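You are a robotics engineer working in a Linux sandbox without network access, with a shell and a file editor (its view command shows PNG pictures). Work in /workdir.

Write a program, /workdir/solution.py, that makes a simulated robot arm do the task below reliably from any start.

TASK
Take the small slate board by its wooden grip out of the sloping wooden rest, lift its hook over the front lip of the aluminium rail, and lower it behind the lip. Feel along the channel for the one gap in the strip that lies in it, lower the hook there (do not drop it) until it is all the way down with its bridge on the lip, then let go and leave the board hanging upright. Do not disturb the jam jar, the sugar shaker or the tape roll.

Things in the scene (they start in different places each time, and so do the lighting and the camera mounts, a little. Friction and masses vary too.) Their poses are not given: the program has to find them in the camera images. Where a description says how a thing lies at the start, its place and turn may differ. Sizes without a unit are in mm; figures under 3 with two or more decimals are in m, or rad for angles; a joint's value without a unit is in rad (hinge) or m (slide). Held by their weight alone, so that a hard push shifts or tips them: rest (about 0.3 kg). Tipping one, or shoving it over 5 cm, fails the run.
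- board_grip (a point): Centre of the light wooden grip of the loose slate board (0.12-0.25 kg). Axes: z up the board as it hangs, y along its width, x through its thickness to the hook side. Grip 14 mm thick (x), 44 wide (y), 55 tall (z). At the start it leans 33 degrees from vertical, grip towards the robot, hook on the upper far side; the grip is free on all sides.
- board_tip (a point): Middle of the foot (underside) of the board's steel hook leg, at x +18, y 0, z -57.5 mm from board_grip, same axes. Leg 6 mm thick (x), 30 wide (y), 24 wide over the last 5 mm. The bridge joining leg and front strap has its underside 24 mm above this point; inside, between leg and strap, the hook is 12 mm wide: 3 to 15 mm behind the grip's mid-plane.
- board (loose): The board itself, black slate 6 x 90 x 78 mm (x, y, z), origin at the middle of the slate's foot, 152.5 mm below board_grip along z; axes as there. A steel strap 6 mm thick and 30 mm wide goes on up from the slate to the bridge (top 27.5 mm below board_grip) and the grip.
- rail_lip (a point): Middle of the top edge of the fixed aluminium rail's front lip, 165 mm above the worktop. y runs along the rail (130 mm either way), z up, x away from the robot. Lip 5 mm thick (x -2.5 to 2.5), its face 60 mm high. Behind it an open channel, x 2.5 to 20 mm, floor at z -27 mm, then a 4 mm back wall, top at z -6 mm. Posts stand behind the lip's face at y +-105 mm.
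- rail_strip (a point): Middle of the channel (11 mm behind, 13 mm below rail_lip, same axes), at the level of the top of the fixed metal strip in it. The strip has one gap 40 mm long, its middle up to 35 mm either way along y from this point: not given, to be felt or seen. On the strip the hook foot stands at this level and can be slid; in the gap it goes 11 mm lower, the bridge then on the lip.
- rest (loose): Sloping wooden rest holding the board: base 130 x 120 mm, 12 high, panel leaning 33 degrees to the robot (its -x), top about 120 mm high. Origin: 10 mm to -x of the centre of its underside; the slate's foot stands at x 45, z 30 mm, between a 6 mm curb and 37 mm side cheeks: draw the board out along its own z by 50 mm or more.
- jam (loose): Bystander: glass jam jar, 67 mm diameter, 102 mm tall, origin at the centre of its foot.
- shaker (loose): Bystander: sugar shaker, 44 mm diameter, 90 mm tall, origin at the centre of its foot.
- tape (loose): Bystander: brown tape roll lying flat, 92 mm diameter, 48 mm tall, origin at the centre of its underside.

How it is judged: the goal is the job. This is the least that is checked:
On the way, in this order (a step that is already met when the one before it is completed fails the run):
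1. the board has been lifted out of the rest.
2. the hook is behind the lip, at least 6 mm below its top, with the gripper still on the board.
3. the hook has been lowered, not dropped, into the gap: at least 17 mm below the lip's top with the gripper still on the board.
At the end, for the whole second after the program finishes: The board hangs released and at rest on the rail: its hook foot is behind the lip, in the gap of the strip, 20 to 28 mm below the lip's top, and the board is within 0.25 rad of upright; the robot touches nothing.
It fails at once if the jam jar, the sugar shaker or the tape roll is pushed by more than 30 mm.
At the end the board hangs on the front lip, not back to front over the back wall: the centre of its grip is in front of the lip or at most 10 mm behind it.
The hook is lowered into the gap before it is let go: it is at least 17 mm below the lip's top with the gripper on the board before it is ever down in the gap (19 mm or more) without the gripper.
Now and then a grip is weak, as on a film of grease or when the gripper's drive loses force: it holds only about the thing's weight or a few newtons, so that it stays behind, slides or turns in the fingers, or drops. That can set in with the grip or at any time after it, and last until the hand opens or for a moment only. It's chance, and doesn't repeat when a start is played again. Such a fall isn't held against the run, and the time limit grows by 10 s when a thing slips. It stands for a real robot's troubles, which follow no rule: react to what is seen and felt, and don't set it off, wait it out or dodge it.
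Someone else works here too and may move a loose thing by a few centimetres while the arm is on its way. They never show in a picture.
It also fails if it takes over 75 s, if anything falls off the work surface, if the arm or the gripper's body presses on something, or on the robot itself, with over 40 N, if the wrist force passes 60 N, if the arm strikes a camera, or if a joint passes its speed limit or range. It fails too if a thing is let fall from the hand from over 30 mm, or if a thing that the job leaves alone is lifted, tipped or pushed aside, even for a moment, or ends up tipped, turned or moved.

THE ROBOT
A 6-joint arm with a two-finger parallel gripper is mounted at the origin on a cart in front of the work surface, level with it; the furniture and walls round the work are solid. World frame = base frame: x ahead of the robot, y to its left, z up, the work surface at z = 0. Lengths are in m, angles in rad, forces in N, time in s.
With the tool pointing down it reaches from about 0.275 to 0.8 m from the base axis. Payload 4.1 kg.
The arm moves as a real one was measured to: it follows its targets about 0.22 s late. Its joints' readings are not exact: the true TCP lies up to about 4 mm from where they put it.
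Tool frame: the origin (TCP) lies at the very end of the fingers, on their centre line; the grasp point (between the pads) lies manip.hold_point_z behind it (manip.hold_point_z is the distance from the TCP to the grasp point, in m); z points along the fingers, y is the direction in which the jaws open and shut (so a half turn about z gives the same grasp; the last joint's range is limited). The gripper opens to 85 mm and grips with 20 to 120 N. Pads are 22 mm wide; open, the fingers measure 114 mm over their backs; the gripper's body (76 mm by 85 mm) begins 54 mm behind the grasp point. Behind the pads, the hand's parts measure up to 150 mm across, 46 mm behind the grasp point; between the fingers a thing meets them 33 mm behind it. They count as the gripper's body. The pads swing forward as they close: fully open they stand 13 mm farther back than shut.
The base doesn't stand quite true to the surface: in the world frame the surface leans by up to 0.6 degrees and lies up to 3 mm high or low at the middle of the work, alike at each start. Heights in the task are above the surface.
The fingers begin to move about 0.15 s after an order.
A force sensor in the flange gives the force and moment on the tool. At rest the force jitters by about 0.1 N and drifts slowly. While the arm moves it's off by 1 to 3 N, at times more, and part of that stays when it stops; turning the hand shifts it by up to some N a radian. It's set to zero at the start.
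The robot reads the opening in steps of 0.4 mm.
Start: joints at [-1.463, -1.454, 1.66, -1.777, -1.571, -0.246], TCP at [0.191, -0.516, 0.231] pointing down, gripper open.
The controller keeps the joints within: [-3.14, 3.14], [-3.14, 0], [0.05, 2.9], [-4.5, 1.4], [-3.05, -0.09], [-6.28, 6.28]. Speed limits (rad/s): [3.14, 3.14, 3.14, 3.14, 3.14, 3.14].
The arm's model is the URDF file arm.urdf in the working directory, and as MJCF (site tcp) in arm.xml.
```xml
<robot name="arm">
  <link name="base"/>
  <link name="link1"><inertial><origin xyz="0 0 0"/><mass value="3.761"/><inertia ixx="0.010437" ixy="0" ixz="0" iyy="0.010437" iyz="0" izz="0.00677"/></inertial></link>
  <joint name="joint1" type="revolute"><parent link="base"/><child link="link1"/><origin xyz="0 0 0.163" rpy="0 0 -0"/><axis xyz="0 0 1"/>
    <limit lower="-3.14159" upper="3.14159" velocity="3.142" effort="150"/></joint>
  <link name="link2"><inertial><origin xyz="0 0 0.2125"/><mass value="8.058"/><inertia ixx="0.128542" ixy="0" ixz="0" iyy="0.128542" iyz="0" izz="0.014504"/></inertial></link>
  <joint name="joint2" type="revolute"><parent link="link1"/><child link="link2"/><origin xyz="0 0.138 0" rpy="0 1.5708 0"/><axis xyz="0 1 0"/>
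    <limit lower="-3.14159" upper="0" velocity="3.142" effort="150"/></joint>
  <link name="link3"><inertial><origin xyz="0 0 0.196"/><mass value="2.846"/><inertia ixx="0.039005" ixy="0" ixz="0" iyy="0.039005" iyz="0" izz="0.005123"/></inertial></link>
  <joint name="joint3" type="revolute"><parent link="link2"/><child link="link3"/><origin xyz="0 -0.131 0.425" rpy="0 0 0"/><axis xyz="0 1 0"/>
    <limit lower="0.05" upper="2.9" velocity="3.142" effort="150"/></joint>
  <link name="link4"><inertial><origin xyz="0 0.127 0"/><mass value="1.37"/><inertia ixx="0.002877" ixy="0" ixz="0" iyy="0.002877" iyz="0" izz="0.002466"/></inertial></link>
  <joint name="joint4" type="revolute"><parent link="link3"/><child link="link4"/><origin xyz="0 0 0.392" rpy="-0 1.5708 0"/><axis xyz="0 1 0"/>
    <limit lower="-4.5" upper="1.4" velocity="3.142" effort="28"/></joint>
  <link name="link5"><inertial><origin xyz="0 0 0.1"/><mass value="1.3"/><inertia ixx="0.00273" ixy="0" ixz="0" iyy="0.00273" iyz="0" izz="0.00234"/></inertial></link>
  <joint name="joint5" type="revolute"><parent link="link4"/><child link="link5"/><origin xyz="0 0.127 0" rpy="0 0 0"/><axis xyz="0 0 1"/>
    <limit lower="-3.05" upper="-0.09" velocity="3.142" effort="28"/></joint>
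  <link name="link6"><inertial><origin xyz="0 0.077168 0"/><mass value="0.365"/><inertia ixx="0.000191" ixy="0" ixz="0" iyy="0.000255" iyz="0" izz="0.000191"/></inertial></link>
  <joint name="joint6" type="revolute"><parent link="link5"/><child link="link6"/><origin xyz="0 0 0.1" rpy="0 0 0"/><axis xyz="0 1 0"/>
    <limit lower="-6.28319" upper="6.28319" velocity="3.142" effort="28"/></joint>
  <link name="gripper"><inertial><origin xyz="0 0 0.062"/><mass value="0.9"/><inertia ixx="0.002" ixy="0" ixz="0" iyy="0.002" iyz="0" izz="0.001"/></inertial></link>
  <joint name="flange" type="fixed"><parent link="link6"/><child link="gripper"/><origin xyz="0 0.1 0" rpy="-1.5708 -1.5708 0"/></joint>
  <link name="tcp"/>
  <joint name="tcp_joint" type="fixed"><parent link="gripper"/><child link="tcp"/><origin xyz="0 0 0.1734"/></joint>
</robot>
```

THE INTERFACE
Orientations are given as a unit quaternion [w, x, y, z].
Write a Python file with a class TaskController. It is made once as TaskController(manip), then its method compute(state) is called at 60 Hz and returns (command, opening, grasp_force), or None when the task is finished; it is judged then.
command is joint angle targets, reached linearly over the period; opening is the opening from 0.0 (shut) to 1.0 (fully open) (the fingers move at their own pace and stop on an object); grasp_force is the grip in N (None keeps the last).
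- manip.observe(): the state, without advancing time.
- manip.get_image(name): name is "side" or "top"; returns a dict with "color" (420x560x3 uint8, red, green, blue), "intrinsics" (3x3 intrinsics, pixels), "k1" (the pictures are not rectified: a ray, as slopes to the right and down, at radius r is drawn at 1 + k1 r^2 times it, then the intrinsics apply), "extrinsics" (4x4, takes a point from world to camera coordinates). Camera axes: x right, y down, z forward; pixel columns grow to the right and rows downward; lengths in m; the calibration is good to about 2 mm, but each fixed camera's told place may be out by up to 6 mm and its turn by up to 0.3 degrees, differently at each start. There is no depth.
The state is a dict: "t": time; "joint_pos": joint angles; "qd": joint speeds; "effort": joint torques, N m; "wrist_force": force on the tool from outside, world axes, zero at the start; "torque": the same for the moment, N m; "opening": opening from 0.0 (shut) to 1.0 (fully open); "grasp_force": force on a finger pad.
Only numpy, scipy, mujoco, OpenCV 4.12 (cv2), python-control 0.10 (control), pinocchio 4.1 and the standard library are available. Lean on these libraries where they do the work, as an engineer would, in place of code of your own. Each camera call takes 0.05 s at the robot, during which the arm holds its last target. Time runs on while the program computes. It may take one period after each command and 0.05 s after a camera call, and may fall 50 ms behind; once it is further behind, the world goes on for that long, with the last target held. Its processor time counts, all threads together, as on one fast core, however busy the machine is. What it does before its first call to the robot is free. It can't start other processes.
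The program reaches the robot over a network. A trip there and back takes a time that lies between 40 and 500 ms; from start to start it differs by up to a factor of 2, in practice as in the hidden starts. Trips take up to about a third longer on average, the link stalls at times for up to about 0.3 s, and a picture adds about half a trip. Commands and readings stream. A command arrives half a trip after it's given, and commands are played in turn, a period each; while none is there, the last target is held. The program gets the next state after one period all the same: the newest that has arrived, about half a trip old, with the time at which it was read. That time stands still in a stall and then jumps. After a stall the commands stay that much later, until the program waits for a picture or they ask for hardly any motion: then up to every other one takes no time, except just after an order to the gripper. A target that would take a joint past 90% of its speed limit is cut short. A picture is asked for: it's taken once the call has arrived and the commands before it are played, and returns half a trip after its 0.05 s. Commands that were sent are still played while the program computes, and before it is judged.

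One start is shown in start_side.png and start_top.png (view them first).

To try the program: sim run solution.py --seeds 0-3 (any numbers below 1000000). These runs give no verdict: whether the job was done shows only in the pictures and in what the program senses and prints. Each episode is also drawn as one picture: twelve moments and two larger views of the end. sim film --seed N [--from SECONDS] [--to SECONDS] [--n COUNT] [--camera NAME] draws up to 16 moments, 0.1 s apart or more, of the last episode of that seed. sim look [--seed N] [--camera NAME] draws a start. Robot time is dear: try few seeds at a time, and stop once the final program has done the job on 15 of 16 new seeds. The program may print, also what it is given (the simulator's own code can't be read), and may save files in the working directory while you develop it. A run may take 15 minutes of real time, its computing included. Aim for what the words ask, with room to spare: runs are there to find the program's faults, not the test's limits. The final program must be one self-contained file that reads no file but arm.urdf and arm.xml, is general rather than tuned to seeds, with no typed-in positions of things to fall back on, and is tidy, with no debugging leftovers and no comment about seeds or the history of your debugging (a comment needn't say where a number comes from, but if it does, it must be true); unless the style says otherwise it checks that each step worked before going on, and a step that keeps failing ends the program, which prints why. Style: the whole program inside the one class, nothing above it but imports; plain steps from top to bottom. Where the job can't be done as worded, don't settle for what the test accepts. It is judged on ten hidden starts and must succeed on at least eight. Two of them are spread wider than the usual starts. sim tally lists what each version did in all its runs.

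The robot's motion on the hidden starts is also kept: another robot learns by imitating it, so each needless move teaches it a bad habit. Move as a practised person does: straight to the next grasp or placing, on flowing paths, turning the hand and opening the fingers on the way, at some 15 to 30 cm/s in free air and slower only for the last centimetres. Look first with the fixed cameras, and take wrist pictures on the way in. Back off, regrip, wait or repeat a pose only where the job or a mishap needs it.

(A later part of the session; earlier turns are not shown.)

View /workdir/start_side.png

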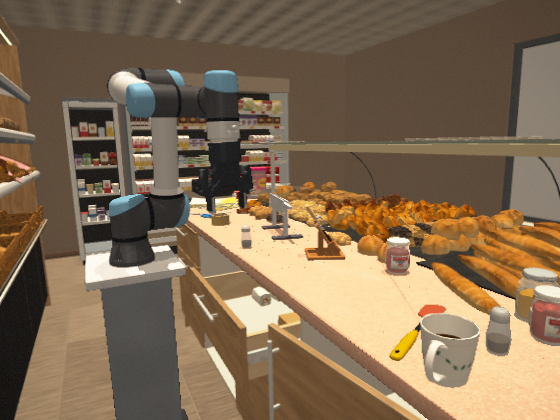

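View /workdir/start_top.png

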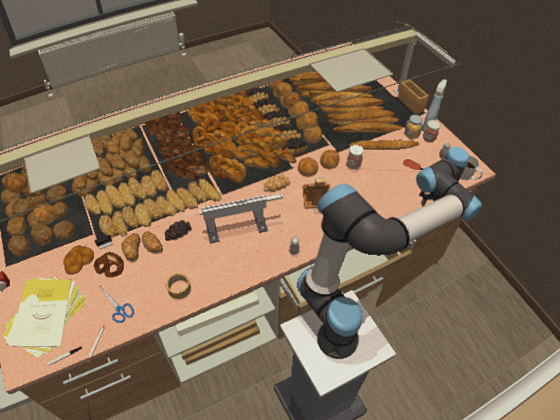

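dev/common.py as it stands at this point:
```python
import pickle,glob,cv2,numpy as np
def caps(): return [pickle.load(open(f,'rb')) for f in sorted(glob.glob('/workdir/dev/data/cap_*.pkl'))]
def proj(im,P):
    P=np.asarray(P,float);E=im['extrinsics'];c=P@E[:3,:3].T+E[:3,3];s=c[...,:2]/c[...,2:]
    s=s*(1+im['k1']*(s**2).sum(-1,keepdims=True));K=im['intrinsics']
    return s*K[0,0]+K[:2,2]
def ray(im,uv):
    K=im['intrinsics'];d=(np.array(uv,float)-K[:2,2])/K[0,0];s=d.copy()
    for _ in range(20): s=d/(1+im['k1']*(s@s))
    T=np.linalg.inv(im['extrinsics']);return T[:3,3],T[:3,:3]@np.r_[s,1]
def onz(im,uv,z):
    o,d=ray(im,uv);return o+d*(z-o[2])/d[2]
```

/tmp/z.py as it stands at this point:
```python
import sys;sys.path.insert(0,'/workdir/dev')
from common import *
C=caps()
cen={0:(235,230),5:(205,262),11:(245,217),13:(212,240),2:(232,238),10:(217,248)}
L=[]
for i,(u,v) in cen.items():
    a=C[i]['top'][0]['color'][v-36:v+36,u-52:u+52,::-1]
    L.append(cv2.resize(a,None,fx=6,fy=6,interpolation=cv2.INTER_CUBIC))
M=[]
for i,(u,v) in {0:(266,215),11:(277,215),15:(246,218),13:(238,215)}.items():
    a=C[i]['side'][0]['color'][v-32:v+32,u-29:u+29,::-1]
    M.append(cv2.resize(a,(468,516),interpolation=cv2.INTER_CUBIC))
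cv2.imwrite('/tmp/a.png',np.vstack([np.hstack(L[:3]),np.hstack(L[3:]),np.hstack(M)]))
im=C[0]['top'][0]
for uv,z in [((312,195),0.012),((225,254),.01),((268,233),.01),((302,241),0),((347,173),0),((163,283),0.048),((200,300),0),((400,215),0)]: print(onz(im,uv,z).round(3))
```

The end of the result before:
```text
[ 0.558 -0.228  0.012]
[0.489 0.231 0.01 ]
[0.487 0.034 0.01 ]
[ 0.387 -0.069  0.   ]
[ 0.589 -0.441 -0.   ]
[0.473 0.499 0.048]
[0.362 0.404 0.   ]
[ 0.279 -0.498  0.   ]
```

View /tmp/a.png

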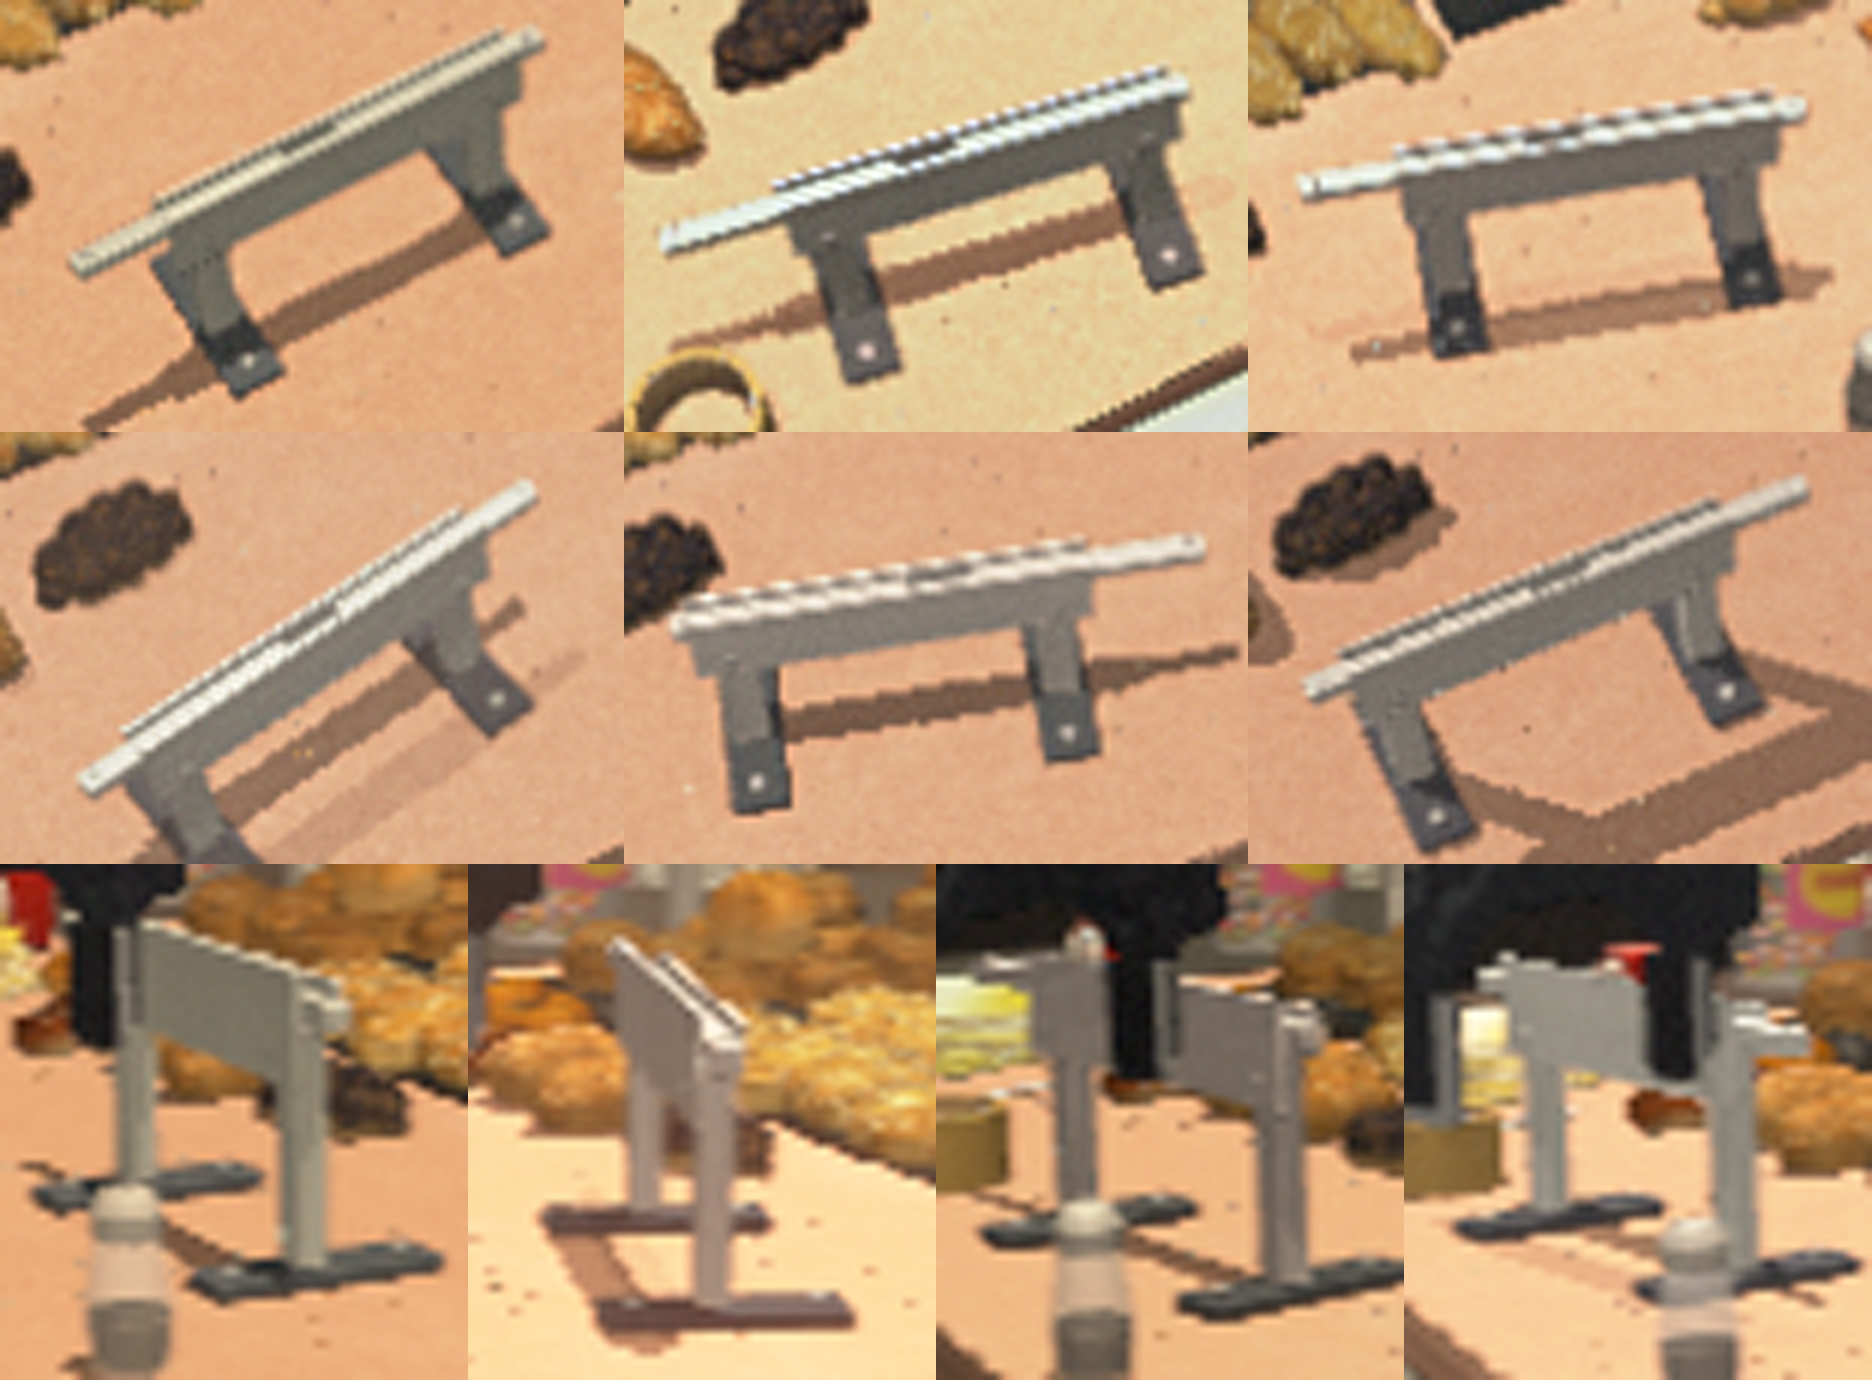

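```bash
cd /workdir; cat > dev/geo.py <<'E'
import sys;sys.path.insert(0,'/workdir/dev')
from common import *
from scipy.spatial.transform import Rotation as Ro
from scipy.optimize import least_squares
LEAN=Ro.from_euler('y',-33,degrees=True).as_matrix();FOOT=np.array([45,0,30.])
G0=dict(pt=8,ptop=110,pw=50,ckx=10,ckz=37,cky=53,ckb=-8,cb=10,postx=0,posthx=6,posty=35,posthy=6,blk0=25,blk1=50,blky=45,
        rpx=18,rpy=15,fx0=-50,fx1=70,fy=20,fz=8,sl=170,flo=31)
def box(x0,x1,y0,y1,z0,z1,R=np.eye(3),o=np.zeros(3)):
    return (o+R@np.array([x0+x1,y0+y1,z0+z1])/2)/1e3,np.abs([x1-x0,y1-y0,z1-z0])/2e3,R
def board(R=np.eye(3),o=np.zeros(3)):
    return [box(-3,3,-45,45,0,78,R,o),box(-3,3,-15,15,78,125,R,o),box(3,21,-15,15,119,125,R,o),box(15,21,-15,15,95,119,R,o),box(-7,7,-22,22,125,180,R,o)]
def rest(g):
    B=[box(-55,75,-60,60,0,12),box(-3-g['pt'],-3,-g['pw'],g['pw'],g['ckb'],g['ptop'],LEAN,FOOT),
       box(-3,g['cb'],-g['pw'],g['pw'],g['ckb'],6,LEAN,FOOT),box(g['blk0'],g['blk1'],-g['blky'],g['blky'],12,26)]
    for s in(-1,1):
        B+=[box(-3-g['pt'],g['ckx'],s*47,s*g['cky'],g['ckb'],g['ckz'],LEAN,FOOT),
            box(g['postx']-g['posthx'],g['postx']+g['posthx'],s*g['posty']-g['posthy'],s*g['posty']+g['posthy'],12,88)]
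    return B+board(LEAN,FOOT)
def rail(g,gap):
    B=[box(-2.5,2.5,-130,130,105,165),box(2.5,24,-130,130,165-g['flo'],138),box(20,24,-130,130,138,159)]
    for s in(-1,1):
        B+=[box(2.5,g['rpx'],s*105-g['rpy'],s*105+g['rpy'],8,136),box(g['fx0'],g['fx1'],s*105-g['fy'],s*105+g['fy'],0,g['fz']),
            box(2.5,20,gap+s*20,gap+s*g['sl'],138,152)]
    return B
def place(B,p):
    R=Ro.from_euler('z',p[3]).as_matrix()
    return np.array([R@b[0]+p[:3] for b in B]),np.array([b[1] for b in B]),np.array([R@b[2] for b in B])
def cast(S,o,D):
    c,h,R=S;ol=np.einsum('bji,bj->bi',R,o-c);dl=np.einsum('bji,nj->nbi',R,D)+1e-12
    t1=(-h-ol)/dl;t2=(h-ol)/dl;a=np.minimum(t1,t2).max(2);b=np.maximum(t1,t2).min(2)
    a[a>b]=np.inf;return np.where(np.isfinite(a.min(1)),a.argmin(1),-1)
def pts(S,b,l): return S[0][b]+np.einsum('nij,nj->ni',S[2][b],l*S[1][b])
def contour(S,im,step=0.004):
    Bi=[];L=[];A=[]
    for i,h in enumerate(S[1]):
        for ax in range(3):
            n=max(1,int(2*h[ax]/step));t=(np.arange(n)+.5)/n*2-1
            for s1 in(-1,1):
                for s2 in(-1,1):
                    l=np.zeros((n,3));l[:,ax]=t;l[:,(ax+1)%3]=s1;l[:,(ax+2)%3]=s2;L.append(l);Bi+=[i]*n;A+=[ax]*n
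    L=np.vstack(L);Bi=np.array(Bi);A=np.array(A);P=pts(S,Bi,L);T=S[2][Bi,:,A]
    o=np.linalg.inv(im['extrinsics'])[:3,3];N=np.cross(P-o,T);N/=np.linalg.norm(N,axis=1)[:,None]
    N*=np.sign(((P-S[0][Bi])*N).sum(1))[:,None]
    ok=(cast(S,o,P-0.0003*N-o)==Bi)&(cast(S,o,P+0.0003*N-o)<0)&(cast(S,o,P+0.005*N-o)<0)
    n2=proj(im,P+1e-3*N)-proj(im,P);n2/=np.linalg.norm(n2,axis=1)[:,None]
    return Bi[ok],L[ok],n2[ok]
def search(im,uv,n,r):
    d=np.arange(-r-.75,r+.76,.25);g=(uv[:,None]+d[None,:,None]*n[:,None]).astype(np.float32)
    f=im.setdefault('f',im['color'].astype(np.float32))
    pr=cv2.remap(f,g[...,0],g[...,1],cv2.INTER_LINEAR)
    e=np.linalg.norm(pr[:,6:]-pr[:,:-6],axis=2);d=d[3:-3]
    k=(e*np.exp(-.5*(d/r)**2)).argmax(1);w=np.exp(-.5*((d-d[k][:,None])/.8)**2)*e**3
    return (w*d).sum(1)/w.sum(1),np.clip(e[np.arange(len(k)),k]/50,0,1)
def fit(mk,p,im,rs=(4,3,2,1.5,1.5),zfree=False):
    for r in rs:
        S=mk(p);b,l,n=contour(S,im);uv=proj(im,pts(S,b,l));d,w=search(im,uv,n,r)
        p0=p.copy()
        p=least_squares(lambda q:np.r_[w*(((proj(im,pts(mk(q),b,l))-uv)*n).sum(1)-d),q[2]*(100 if zfree else 1e4),(q[4:]-p0[4:])*.01],p,loss='cauchy',f_scale=r/4,x_scale='jac').x
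    return p,(w*np.exp(-d**2/.5)).mean()
def draw(im,S,half=(36,36),z=7):
    b,l,n=contour(S,im,0.002);uv=proj(im,pts(S,b,l));c=((uv.min(0)+uv.max(0))/2).astype(int);o=c-half
    a=cv2.resize(im['color'][o[1]:o[1]+2*half[1],o[0]:o[0]+2*half[0],::-1],None,fx=z,fy=z,interpolation=cv2.INTER_CUBIC)
    for p in (uv-o+.5)*z-.5: cv2.circle(a,tuple(int(round(x)) for x in p),1,(0,255,0),-1)
    return a
E
cat > /tmp/z.py <<'E'
import sys;sys.path.insert(0,'/workdir/dev')
from geo import *
C=caps()
restc=[(225,182),(645,176),(1180,168),(1662,188),(235,440),(728,432),(1190,440),(1585,430),(190,688),(745,725),(1123,710),(1688,695),(184,978),(722,955),(1185,968),(1653,970)]
feet=[((148,228),(235,185)),((605,242),(697,200)),((1066,242),(1170,225)),((1522,257),(1624,230)),((108,550),(194,493)),((567,587),(666,560)),((1072,565),(1167,520)),((1519,565),(1617,527)),((131,873),(227,840)),((604,868),(702,829)),((1053,872),(1150,830)),((1594,790),(1693,773)),((70,1186),(167,1143)),((578,1176),(665,1120)),((1060,1156),(1164,1135)),((1581,1164),(1665,1107))]
out=[];A=[];B=[]
for i,c in enumerate(C):
    im=c['side'][0];u=(restc[i][0]%480)/2+200;v=(restc[i][1]%260)/2+165
    p=onz(im,(u,v),.008);best=[]
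    for y in np.radians([-45,-30,-15,0,15,30]):
        best.append(fit(lambda q:place(rest(G0),q),np.array([p[0]-.01,p[1],0,y]),im))
    pr,s=max(best,key=lambda t:t[1]);A.append(draw(im,place(rest(G0),pr),(34,38)))
    im=c['top'][0];f=[onz(im,((a%480)/2+150,(b%300)/2+140),.008) for a,b in feet[i]]
    d=f[0]-f[1];y=np.arctan2(-d[0],d[1]);m=(f[0]+f[1])/2+.035*np.array([np.cos(y),np.sin(y),0])
    mk=lambda q:place(rail(G0,q[4]),q)
    pl,s2=max([fit(mk,np.array([m[0],m[1],0,y,g]),im) for g in(-30,-15,0,15,30)],key=lambda t:t[1])
    B.append(draw(im,mk(pl),(48,32),5))
    print(i,pr.round(3),np.degrees(pr[3]).round(1),round(s,2),pl.round(3),round(s2,2));out.append((pr,pl))
pickle.dump(out,open('dev/data/init.pkl','wb'))
for n,L in (('a',A),('b',B)): cv2.imwrite('/tmp/%s.png'%n,np.vstack([np.hstack(L[i:i+4]) for i in range(0,16,4)]))
E
time python3 /tmp/z.py
```

View /tmp/a.png

View /tmp/b.png

```text
0 [ 0.531 -0.301 -0.     0.158] 9.0 0.61 [ 0.523  0.132 -0.     0.02  18.695] 0.62
1 [ 0.474 -0.193 -0.012  0.236] 13.5 0.74 [ 0.527  0.185 -0.     0.015  7.539] 0.63
2 [ 0.568 -0.213 -0.     0.114] 6.5 0.67 [  0.525   0.227  -0.     -0.305 -32.609] 0.76
3 [ 0.555 -0.248 -0.     0.054] 3.1 0.72 [ 0.521  0.279 -0.    -0.207 14.625] 0.68
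4 [ 0.57  -0.26  -0.     0.277] 15.9 0.73 [ 0.518  0.226 -0.     0.215 32.849] 0.68
5 [ 0.603 -0.211 -0.    -0.389] -22.3 0.69 [ 0.459  0.291 -0.    -0.161 33.493] 0.71
6 [ 0.604 -0.217 -0.    -0.227] -13.0 0.63 [ 5.0800e-01  2.2000e-01 -0.0000e+00 -1.3000e-02  2.0414e+01] 0.63
7 [ 0.458 -0.113 -0.    -0.368] -21.1 0.65 [ 0.531  0.26  -0.    -0.13  -3.182] 0.74
8 [ 0.534 -0.209 -0.     0.276] 15.8 0.66 [  0.454   0.199  -0.     -0.145 -20.363] 0.72
9 [ 0.56  -0.364  0.    -0.653] -37.4 0.5 [ 0.481  0.191 -0.    -0.097 17.132] 0.71
10 [ 0.455 -0.192  0.    -0.534] -30.6 0.66 [ 4.8400e-01  2.7700e-01 -0.0000e+00  1.4000e-02 -1.4522e+01] 0.69
11 [ 0.618 -0.252 -0.     0.036] 2.1 0.63 [ 0.581  0.09  -0.    -0.26  24.214] 0.77
12 [ 0.465 -0.275 -0.    -0.189] -10.8 0.7 [  0.475   0.315  -0.      0.019 -17.01 ] 0.67
13 [ 0.624 -0.23  -0.     0.176] 10.1 0.62 [ 0.489  0.278 -0.     0.187 -5.165] 0.63
14 [ 0.551 -0.288 -0.     0.183] 10.5 0.6 [ 0.51   0.247 -0.    -0.262 14.83 ] 0.7
15 [ 0.526 -0.285 -0.    -0.759] -43.5 0.58 [ 0.483  0.19  -0.     0.212 29.725] 0.64

real	0m38.039s
user	0m37.044s
sys	0m0.589s
```

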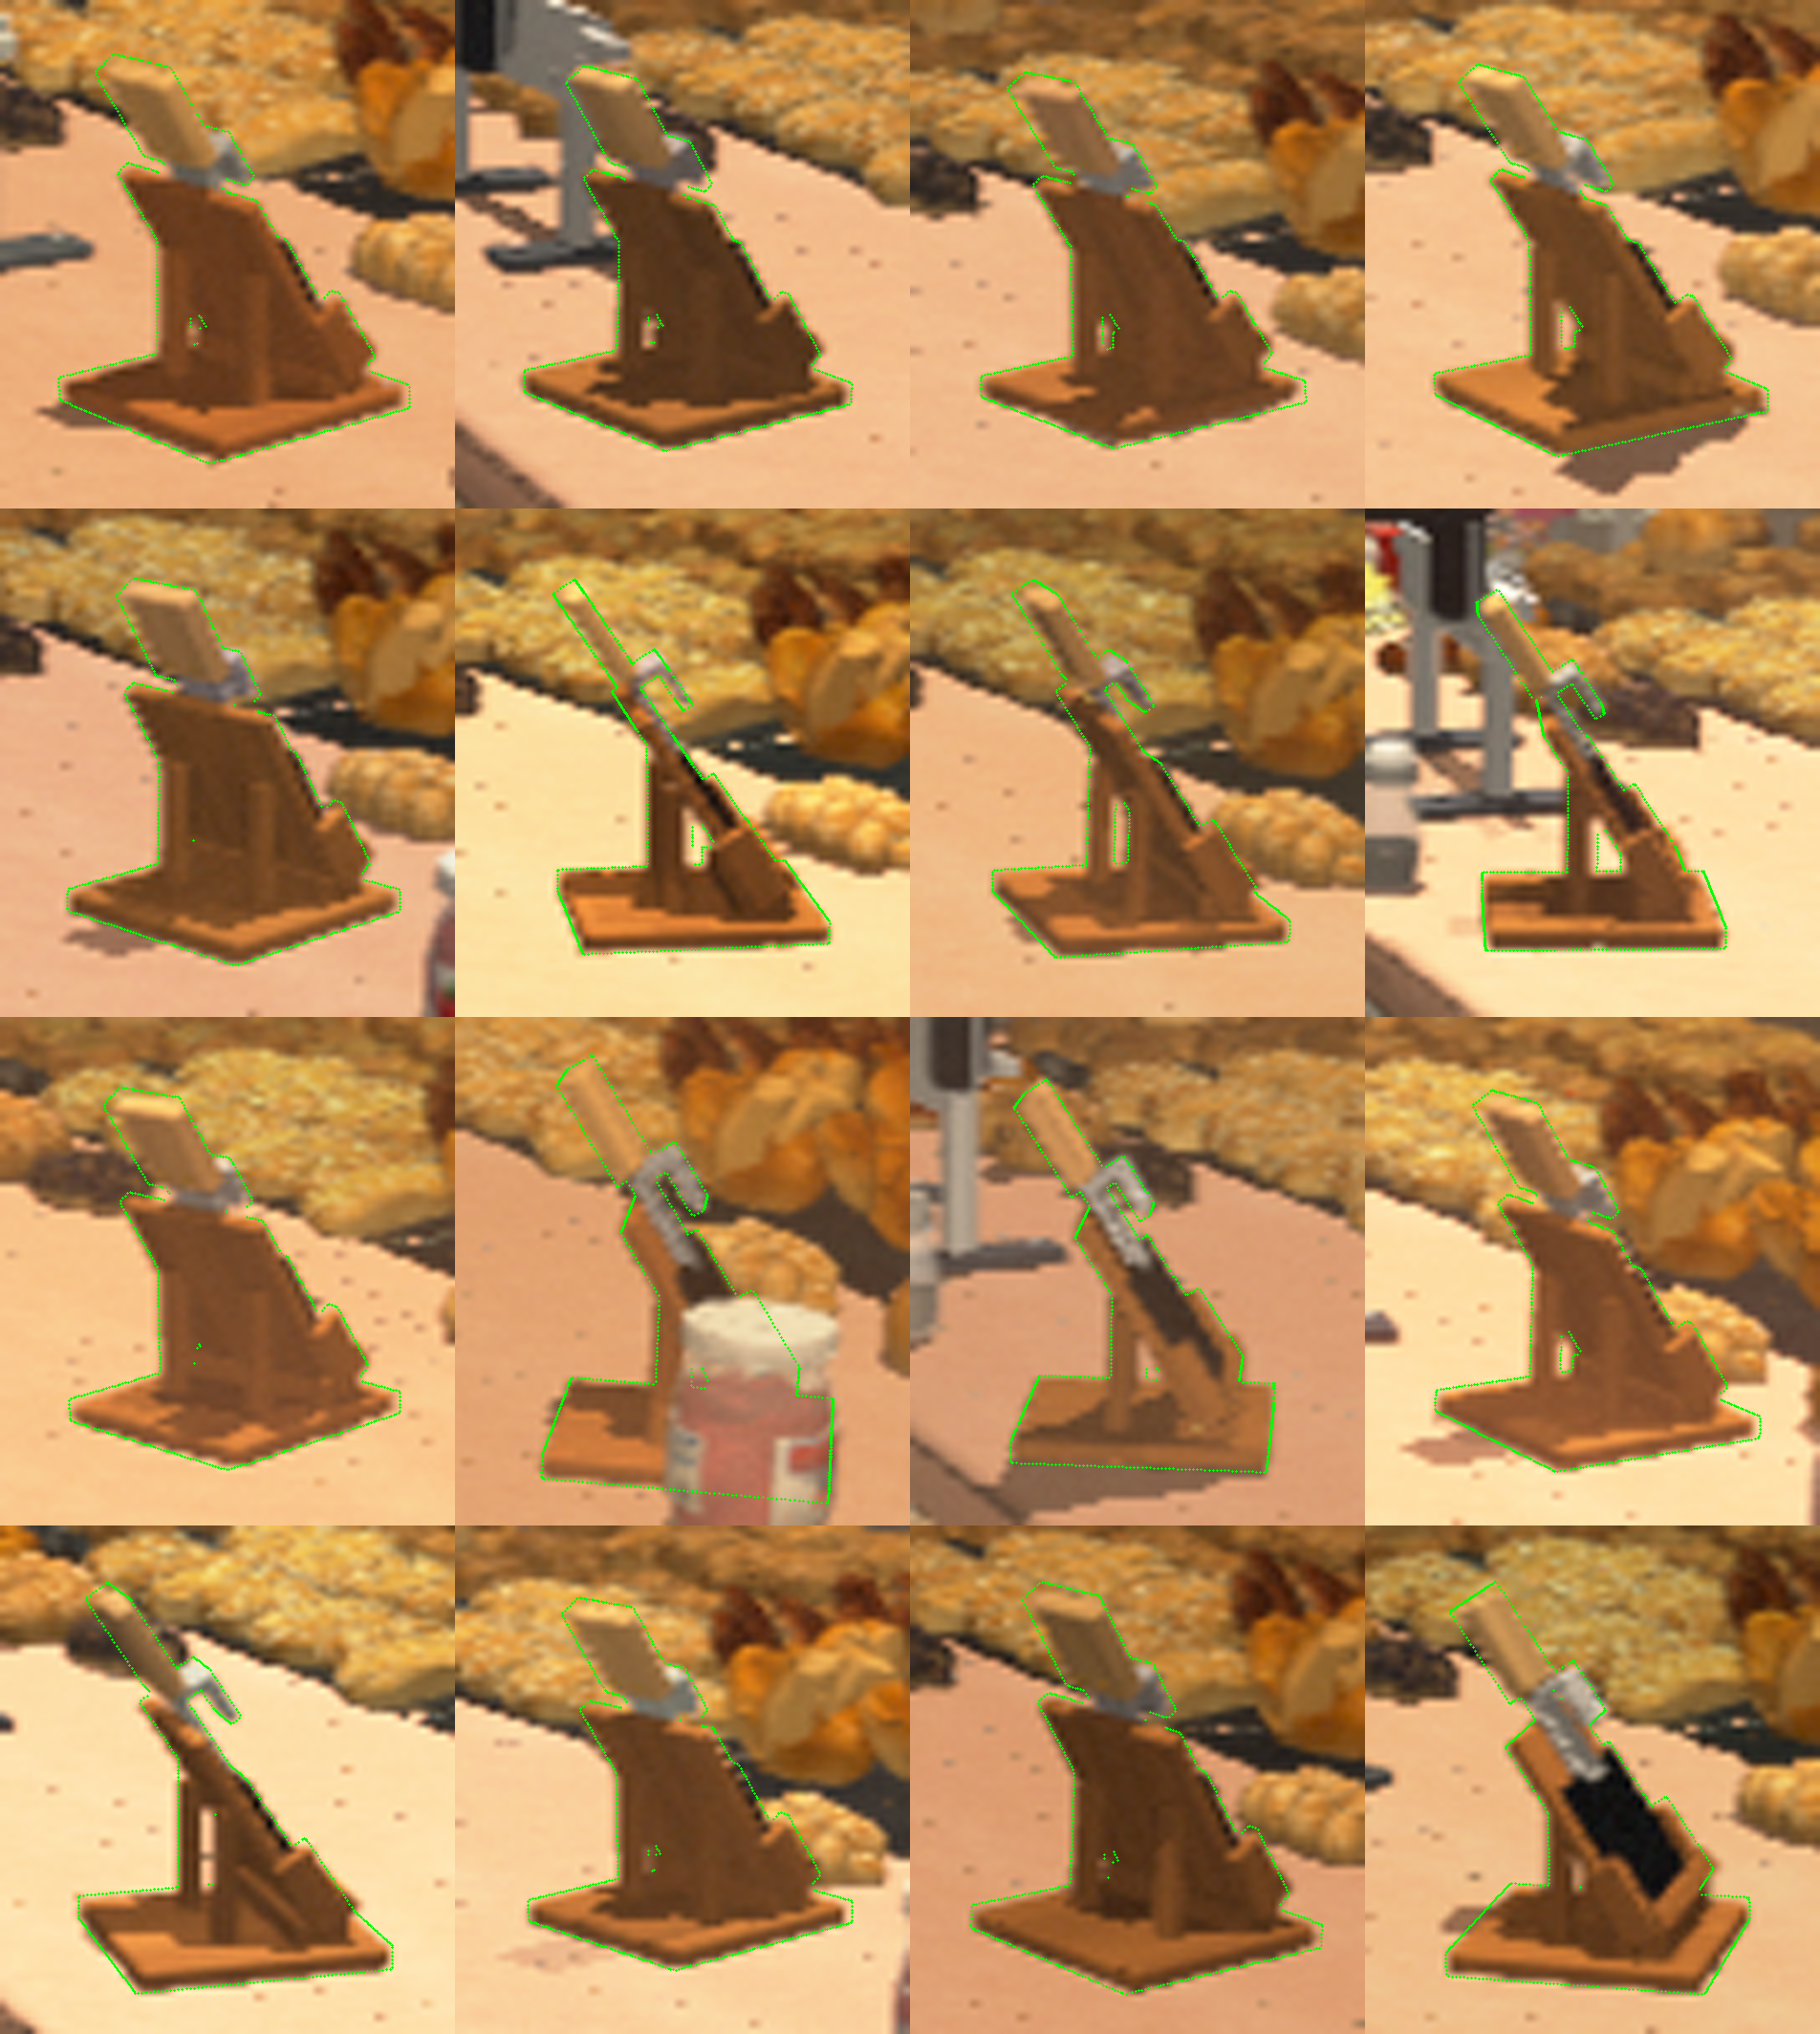

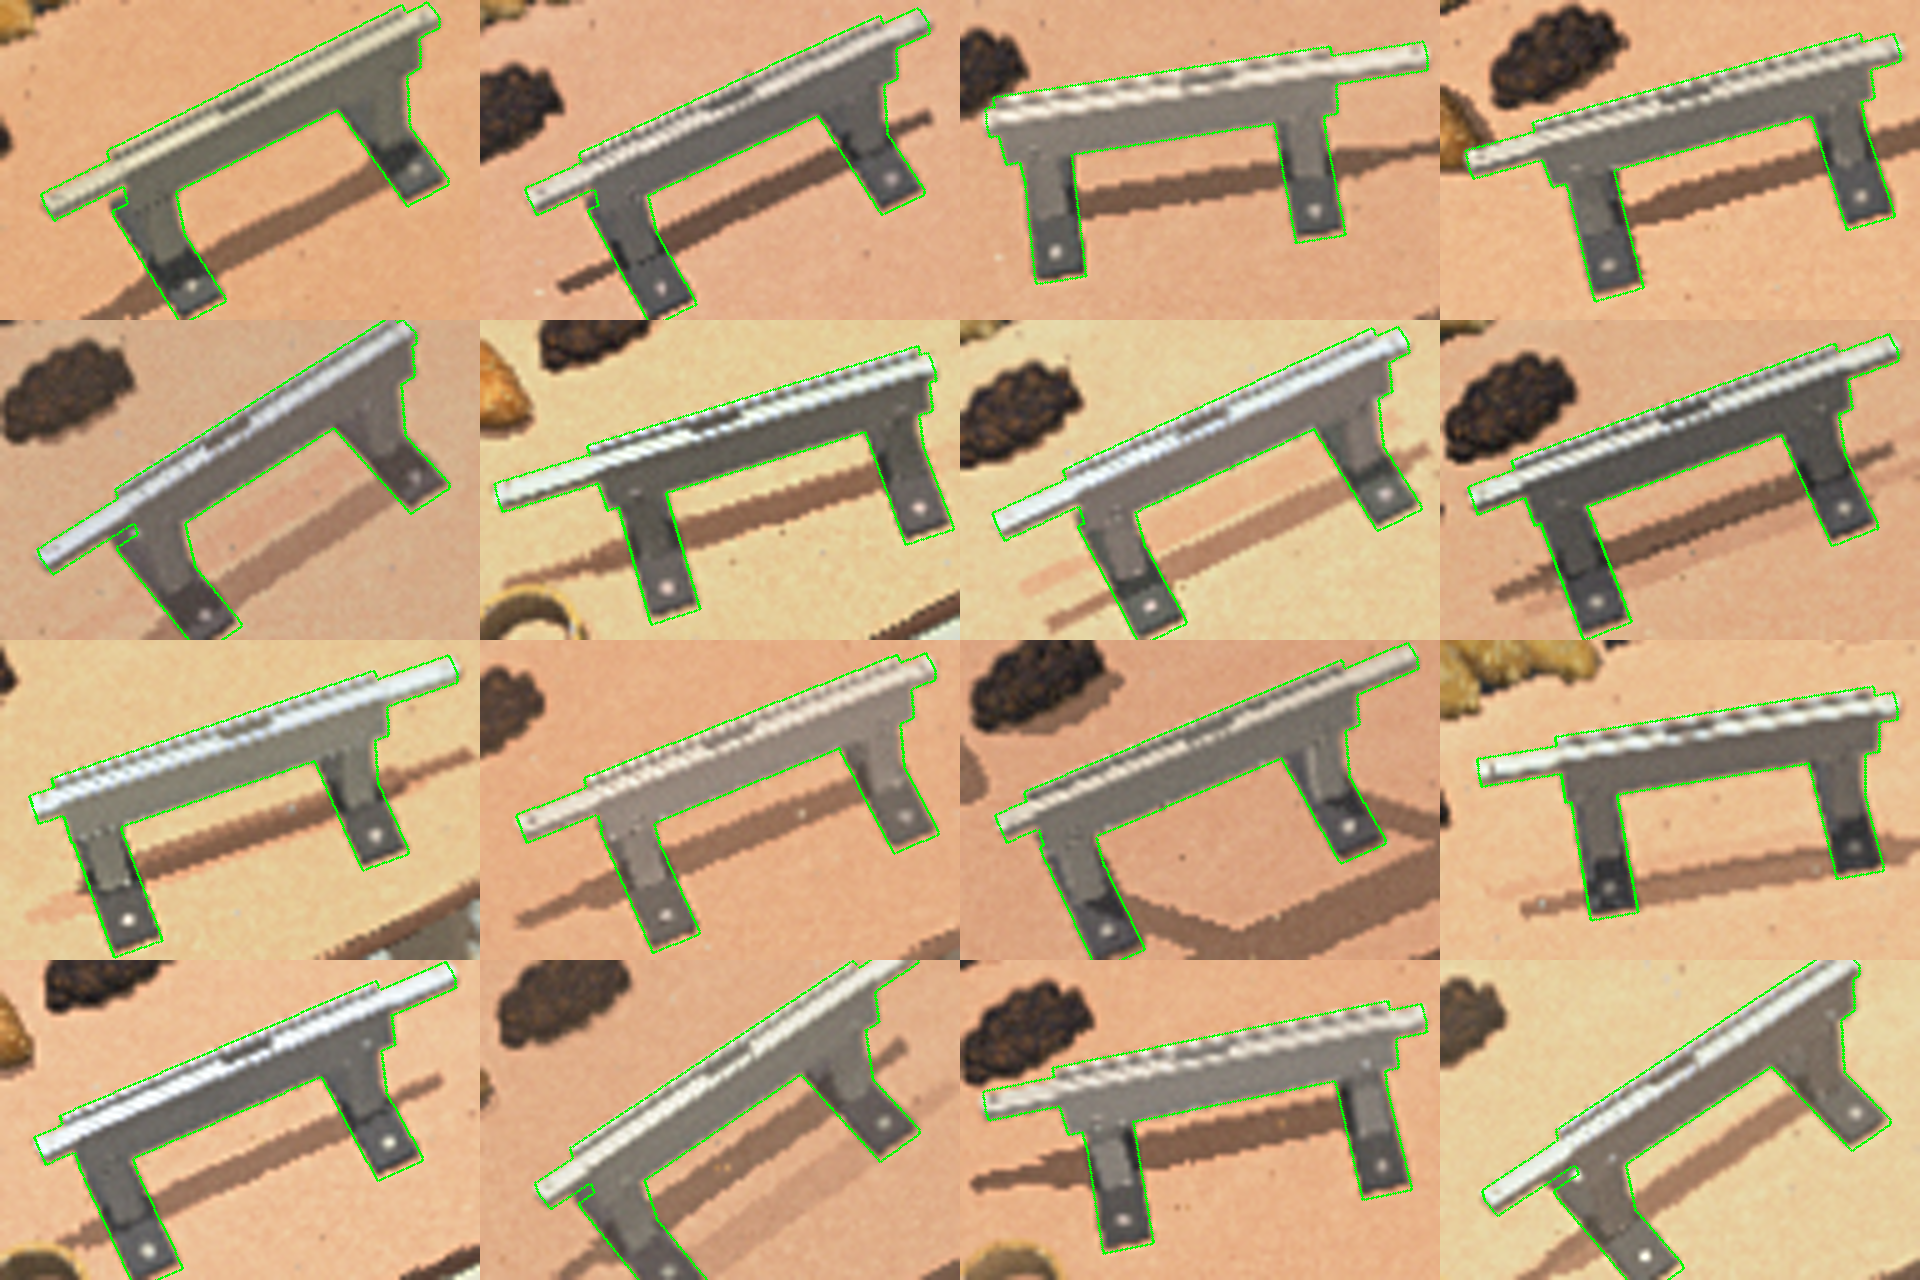

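```bash
cd /workdir; cat > /tmp/z.py <<'E'
import sys;sys.path.insert(0,'/workdir/dev')
from geo import *
C=caps();I=pickle.load(open('dev/data/init.pkl','rb'))
def run(keys,views):
    g=dict(G0)
    for it in range(5):
        H=np.zeros((len(keys)+2,)*2);gv=np.zeros(len(keys)+2);sc=[]
        for v in views:
            im,mk,p=v
            S=mk(g,p);b,l,n=contour(S,im);uv=proj(im,pts(S,b,l));d,w=search(im,uv,n,2 if it<2 else 1.5)
            sc.append((w*np.exp(-d**2/.5)).mean())
            f=lambda g,p:((proj(im,pts(mk(g,p),b,l))-uv)*n).sum(1)
            Jg=np.array([f({**g,k:g[k]+.1},p)/.1 for k in keys]+[np.ones(len(d))*(im['k1']>-.1),np.ones(len(d))*(im['k1']<-.1)]).T
            Jp=np.array([f(g,p+e*1e-4)/1e-4 for e in np.eye(len(p))]).T
            W=w**2/(1+(d/.5)**2);A=Jp.T@(W[:,None]*Jp)+np.diag([1,1,1e4,1,1e-3][:len(p)]);Bm=Jp.T@(W[:,None]*Jg);a=Jp.T@(W*d)
            H+=Jg.T@(W[:,None]*Jg)-Bm.T@np.linalg.solve(A,Bm);gv+=Jg.T@(W*d)-Bm.T@np.linalg.solve(A,a)
            p+=np.linalg.solve(A,a)
        dg=np.linalg.solve(H+.3*np.eye(len(H)),gv)
        for k,x in zip(keys,dg): g[k]+=x
        print(round(np.mean(sc),3),{k:round(float(g[k]),1) for k in keys},dg[-2:].round(2))
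V=[(c['side'][0],lambda g,p:place(rest(g),p),I[i][0].copy()) for i,c in enumerate(C) if i not in(9,)]
for i in (2,5,6,7,8,11,13):
    im=C[i]['top'][0];p,s=max([fit(lambda q:place(rest(G0),q),I[i][0]+[a*.5,a,0,0],im) for a in(-.02,0,.02)],key=lambda t:t[1]);print(i,(p-I[i][0]).round(3),s)
    if i in (2,5,6,7,13):V.append((im,lambda g,p:place(rest(g),p),p))
run('pt ptop pw ckx ckz cky ckb cb postx posthx posty posthy blk0 blk1 blky'.split(),V)
V=[(c['top'][0],lambda g,p:place(rail(g,p[4]),p),I[i][1].copy()) for i,c in enumerate(C)]
for i in range(16):
    im=C[i]['side'][0];p,s=max([fit(lambda q:place(rail(G0,I[i][1][4]),q),I[i][1][:4]+[a*.4,a,0,0],im) for a in(-.03,0,.03)],key=lambda t:t[1]);print(i,(p-I[i][1][:4]).round(3),s)
    if s>.45: V.append((im,lambda g,p,i=i:place(rail(g,I[i][1][4]),p),p))
run('rpx rpy fx0 fx1 fy fz sl'.split(),V)
a=cv2.resize(C[0]['side'][0]['color'][55:275,90:270,::-1],None,fx=4,fy=4,interpolation=cv2.INTER_CUBIC)
b=cv2.resize(C[0]['top'][0]['color'][140:360,280:500,::-1],None,fx=4,fy=4,interpolation=cv2.INTER_CUBIC)
cv2.imwrite('/tmp/a.png',np.hstack([a,b]))
E
time python3 /tmp/z.py
```

View /tmp/a.png

```text
2 [0.01  0.016 0.    0.05 ] 0.6067122219597091
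5 [-0.008 -0.007  0.    -0.003] 0.6579384578799761
6 [-0.008  0.013  0.    -0.005] 0.6914103707078941
7 [ 0.012  0.003  0.    -0.007] 0.7582016217579823
8 [-0.002  0.014  0.     0.048] 0.5839949982994505
11 [0.016 0.006 0.    0.042] 0.5348254593645477
13 [0.009 0.005 0.    0.044] 0.6578098620861627
0.626 {'pt': 9.5, 'ptop': 110.5, 'pw': 48.6, 'ckx': 9.7, 'ckz': 37.3, 'cky': 53.8, 'ckb': -8.4, 'cb': 11.7, 'postx': -1.7, 'posthx': 6.0, 'posty': 33.5, 'posthy': 5.3, 'blk0': 24.7, 'blk1': 50.0, 'blky': 45.5} [-0.24 -0.19]
0.67 {'pt': 9.9, 'ptop': 110.9, 'pw': 47.8, 'ckx': 9.3, 'ckz': 37.6, 'cky': 54.5, 'ckb': -8.5, 'cb': 12.2, 'postx': -2.5, 'posthx': 5.9, 'posty': 32.6, 'posthy': 5.1, 'blk0': 24.7, 'blk1': 50.0, 'blky': 45.8} [-0.23 -0.17]
0.719 {'pt': 10.1, 'ptop': 111.2, 'pw': 47.4, 'ckx': 9.0, 'ckz': 37.6, 'cky': 55.0, 'ckb': -8.5, 'cb': 12.4, 'postx': -2.8, 'posthx': 5.8, 'posty': 32.4, 'posthy': 5.1, 'blk0': 24.7, 'blk1': 50.0, 'blky': 46.1} [-0.21 -0.12]
0.727 {'pt': 10.0, 'ptop': 111.4, 'pw': 47.3, 'ckx': 8.8, 'ckz': 37.3, 'cky': 55.4, 'ckb': -8.5, 'cb': 12.5, 'postx': -3.0, 'posthx': 5.7, 'posty': 32.3, 'posthy': 5.2, 'blk0': 24.9, 'blk1': 50.0, 'blky': 46.2} [-0.2 -0.1]
0.73 {'pt': 9.9, 'ptop': 111.7, 'pw': 47.3, 'ckx': 8.7, 'ckz': 37.0, 'cky': 55.7, 'ckb': -8.4, 'cb': 12.7, 'postx': -3.0, 'posthx': 5.7, 'posty': 32.3, 'posthy': 5.3, 'blk0': 25.0, 'blk1': 50.0, 'blky': 46.4} [-0.19 -0.09]
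0 [ 0.005 -0.032 -0.    -0.011] 0.6466245894990823
1 [ 0.009  0.015 -0.011 -0.004] 0.6452171066884873
2 [-0.007 -0.01  -0.     0.008] 0.5972243968323261
3 [0.002 0.028 0.    0.004] 0.6090295081606669
4 [ 0.007  0.012  0.    -0.005] 0.7456309344258194
5 [0.01  0.024 0.    0.005] 0.705115685580244
6 [ 0.008 -0.006 -0.    -0.001] 0.6486022430148471
7 [-0.012 -0.005 -0.    -0.001] 0.6314110103809926
8 [-0.002 -0.021 -0.    -0.004] 0.6209256666707968
9 [0.007 0.016 0.    0.002] 0.6983829780648666
10 [0.018 0.022 0.    0.002] 0.6799247885196413
11 [-0.014 -0.001 -0.     0.003] 0.7695347968957822
12 [-0.011 -0.009 -0.     0.006] 0.6878069557789143
13 [-0.005  0.    -0.    -0.009] 0.738370174788471
14 [ 0.009  0.026 -0.013  0.018] 0.6563798670391026
15 [-0.001 -0.02  -0.    -0.023] 0.6559036091073291
0.636 {'rpx': 18.1, 'rpy': 14.2, 'fx0': -47.1, 'fx1': 72.5, 'fy': 21.2, 'fz': 7.9, 'sl': 171.5} [ 0.01 -0.33]
0.666 {'rpx': 18.4, 'rpy': 13.2, 'fx0': -46.5, 'fx1': 75.4, 'fy': 21.5, 'fz': 7.8, 'sl': 172.2} [ 0.02 -0.33]
0.722 {'rpx': 18.5, 'rpy': 12.7, 'fx0': -46.4, 'fx1': 77.9, 'fy': 21.5, 'fz': 7.8, 'sl': 172.5} [ 0.02 -0.3 ]
0.734 {'rpx': 18.6, 'rpy': 12.6, 'fx0': -46.3, 'fx1': 79.5, 'fy': 21.6, 'fz': 7.7, 'sl': 172.6} [ 0.02 -0.3 ]
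0.738 {'rpx': 18.6, 'rpy': 12.5, 'fx0': -46.3, 'fx1': 80.2, 'fy': 21.6, 'fz': 7.7, 'sl': 172.7} [ 0.02 -0.3 ]

real	0m15.176s
user	0m15.573s
sys	0m0.244s
```

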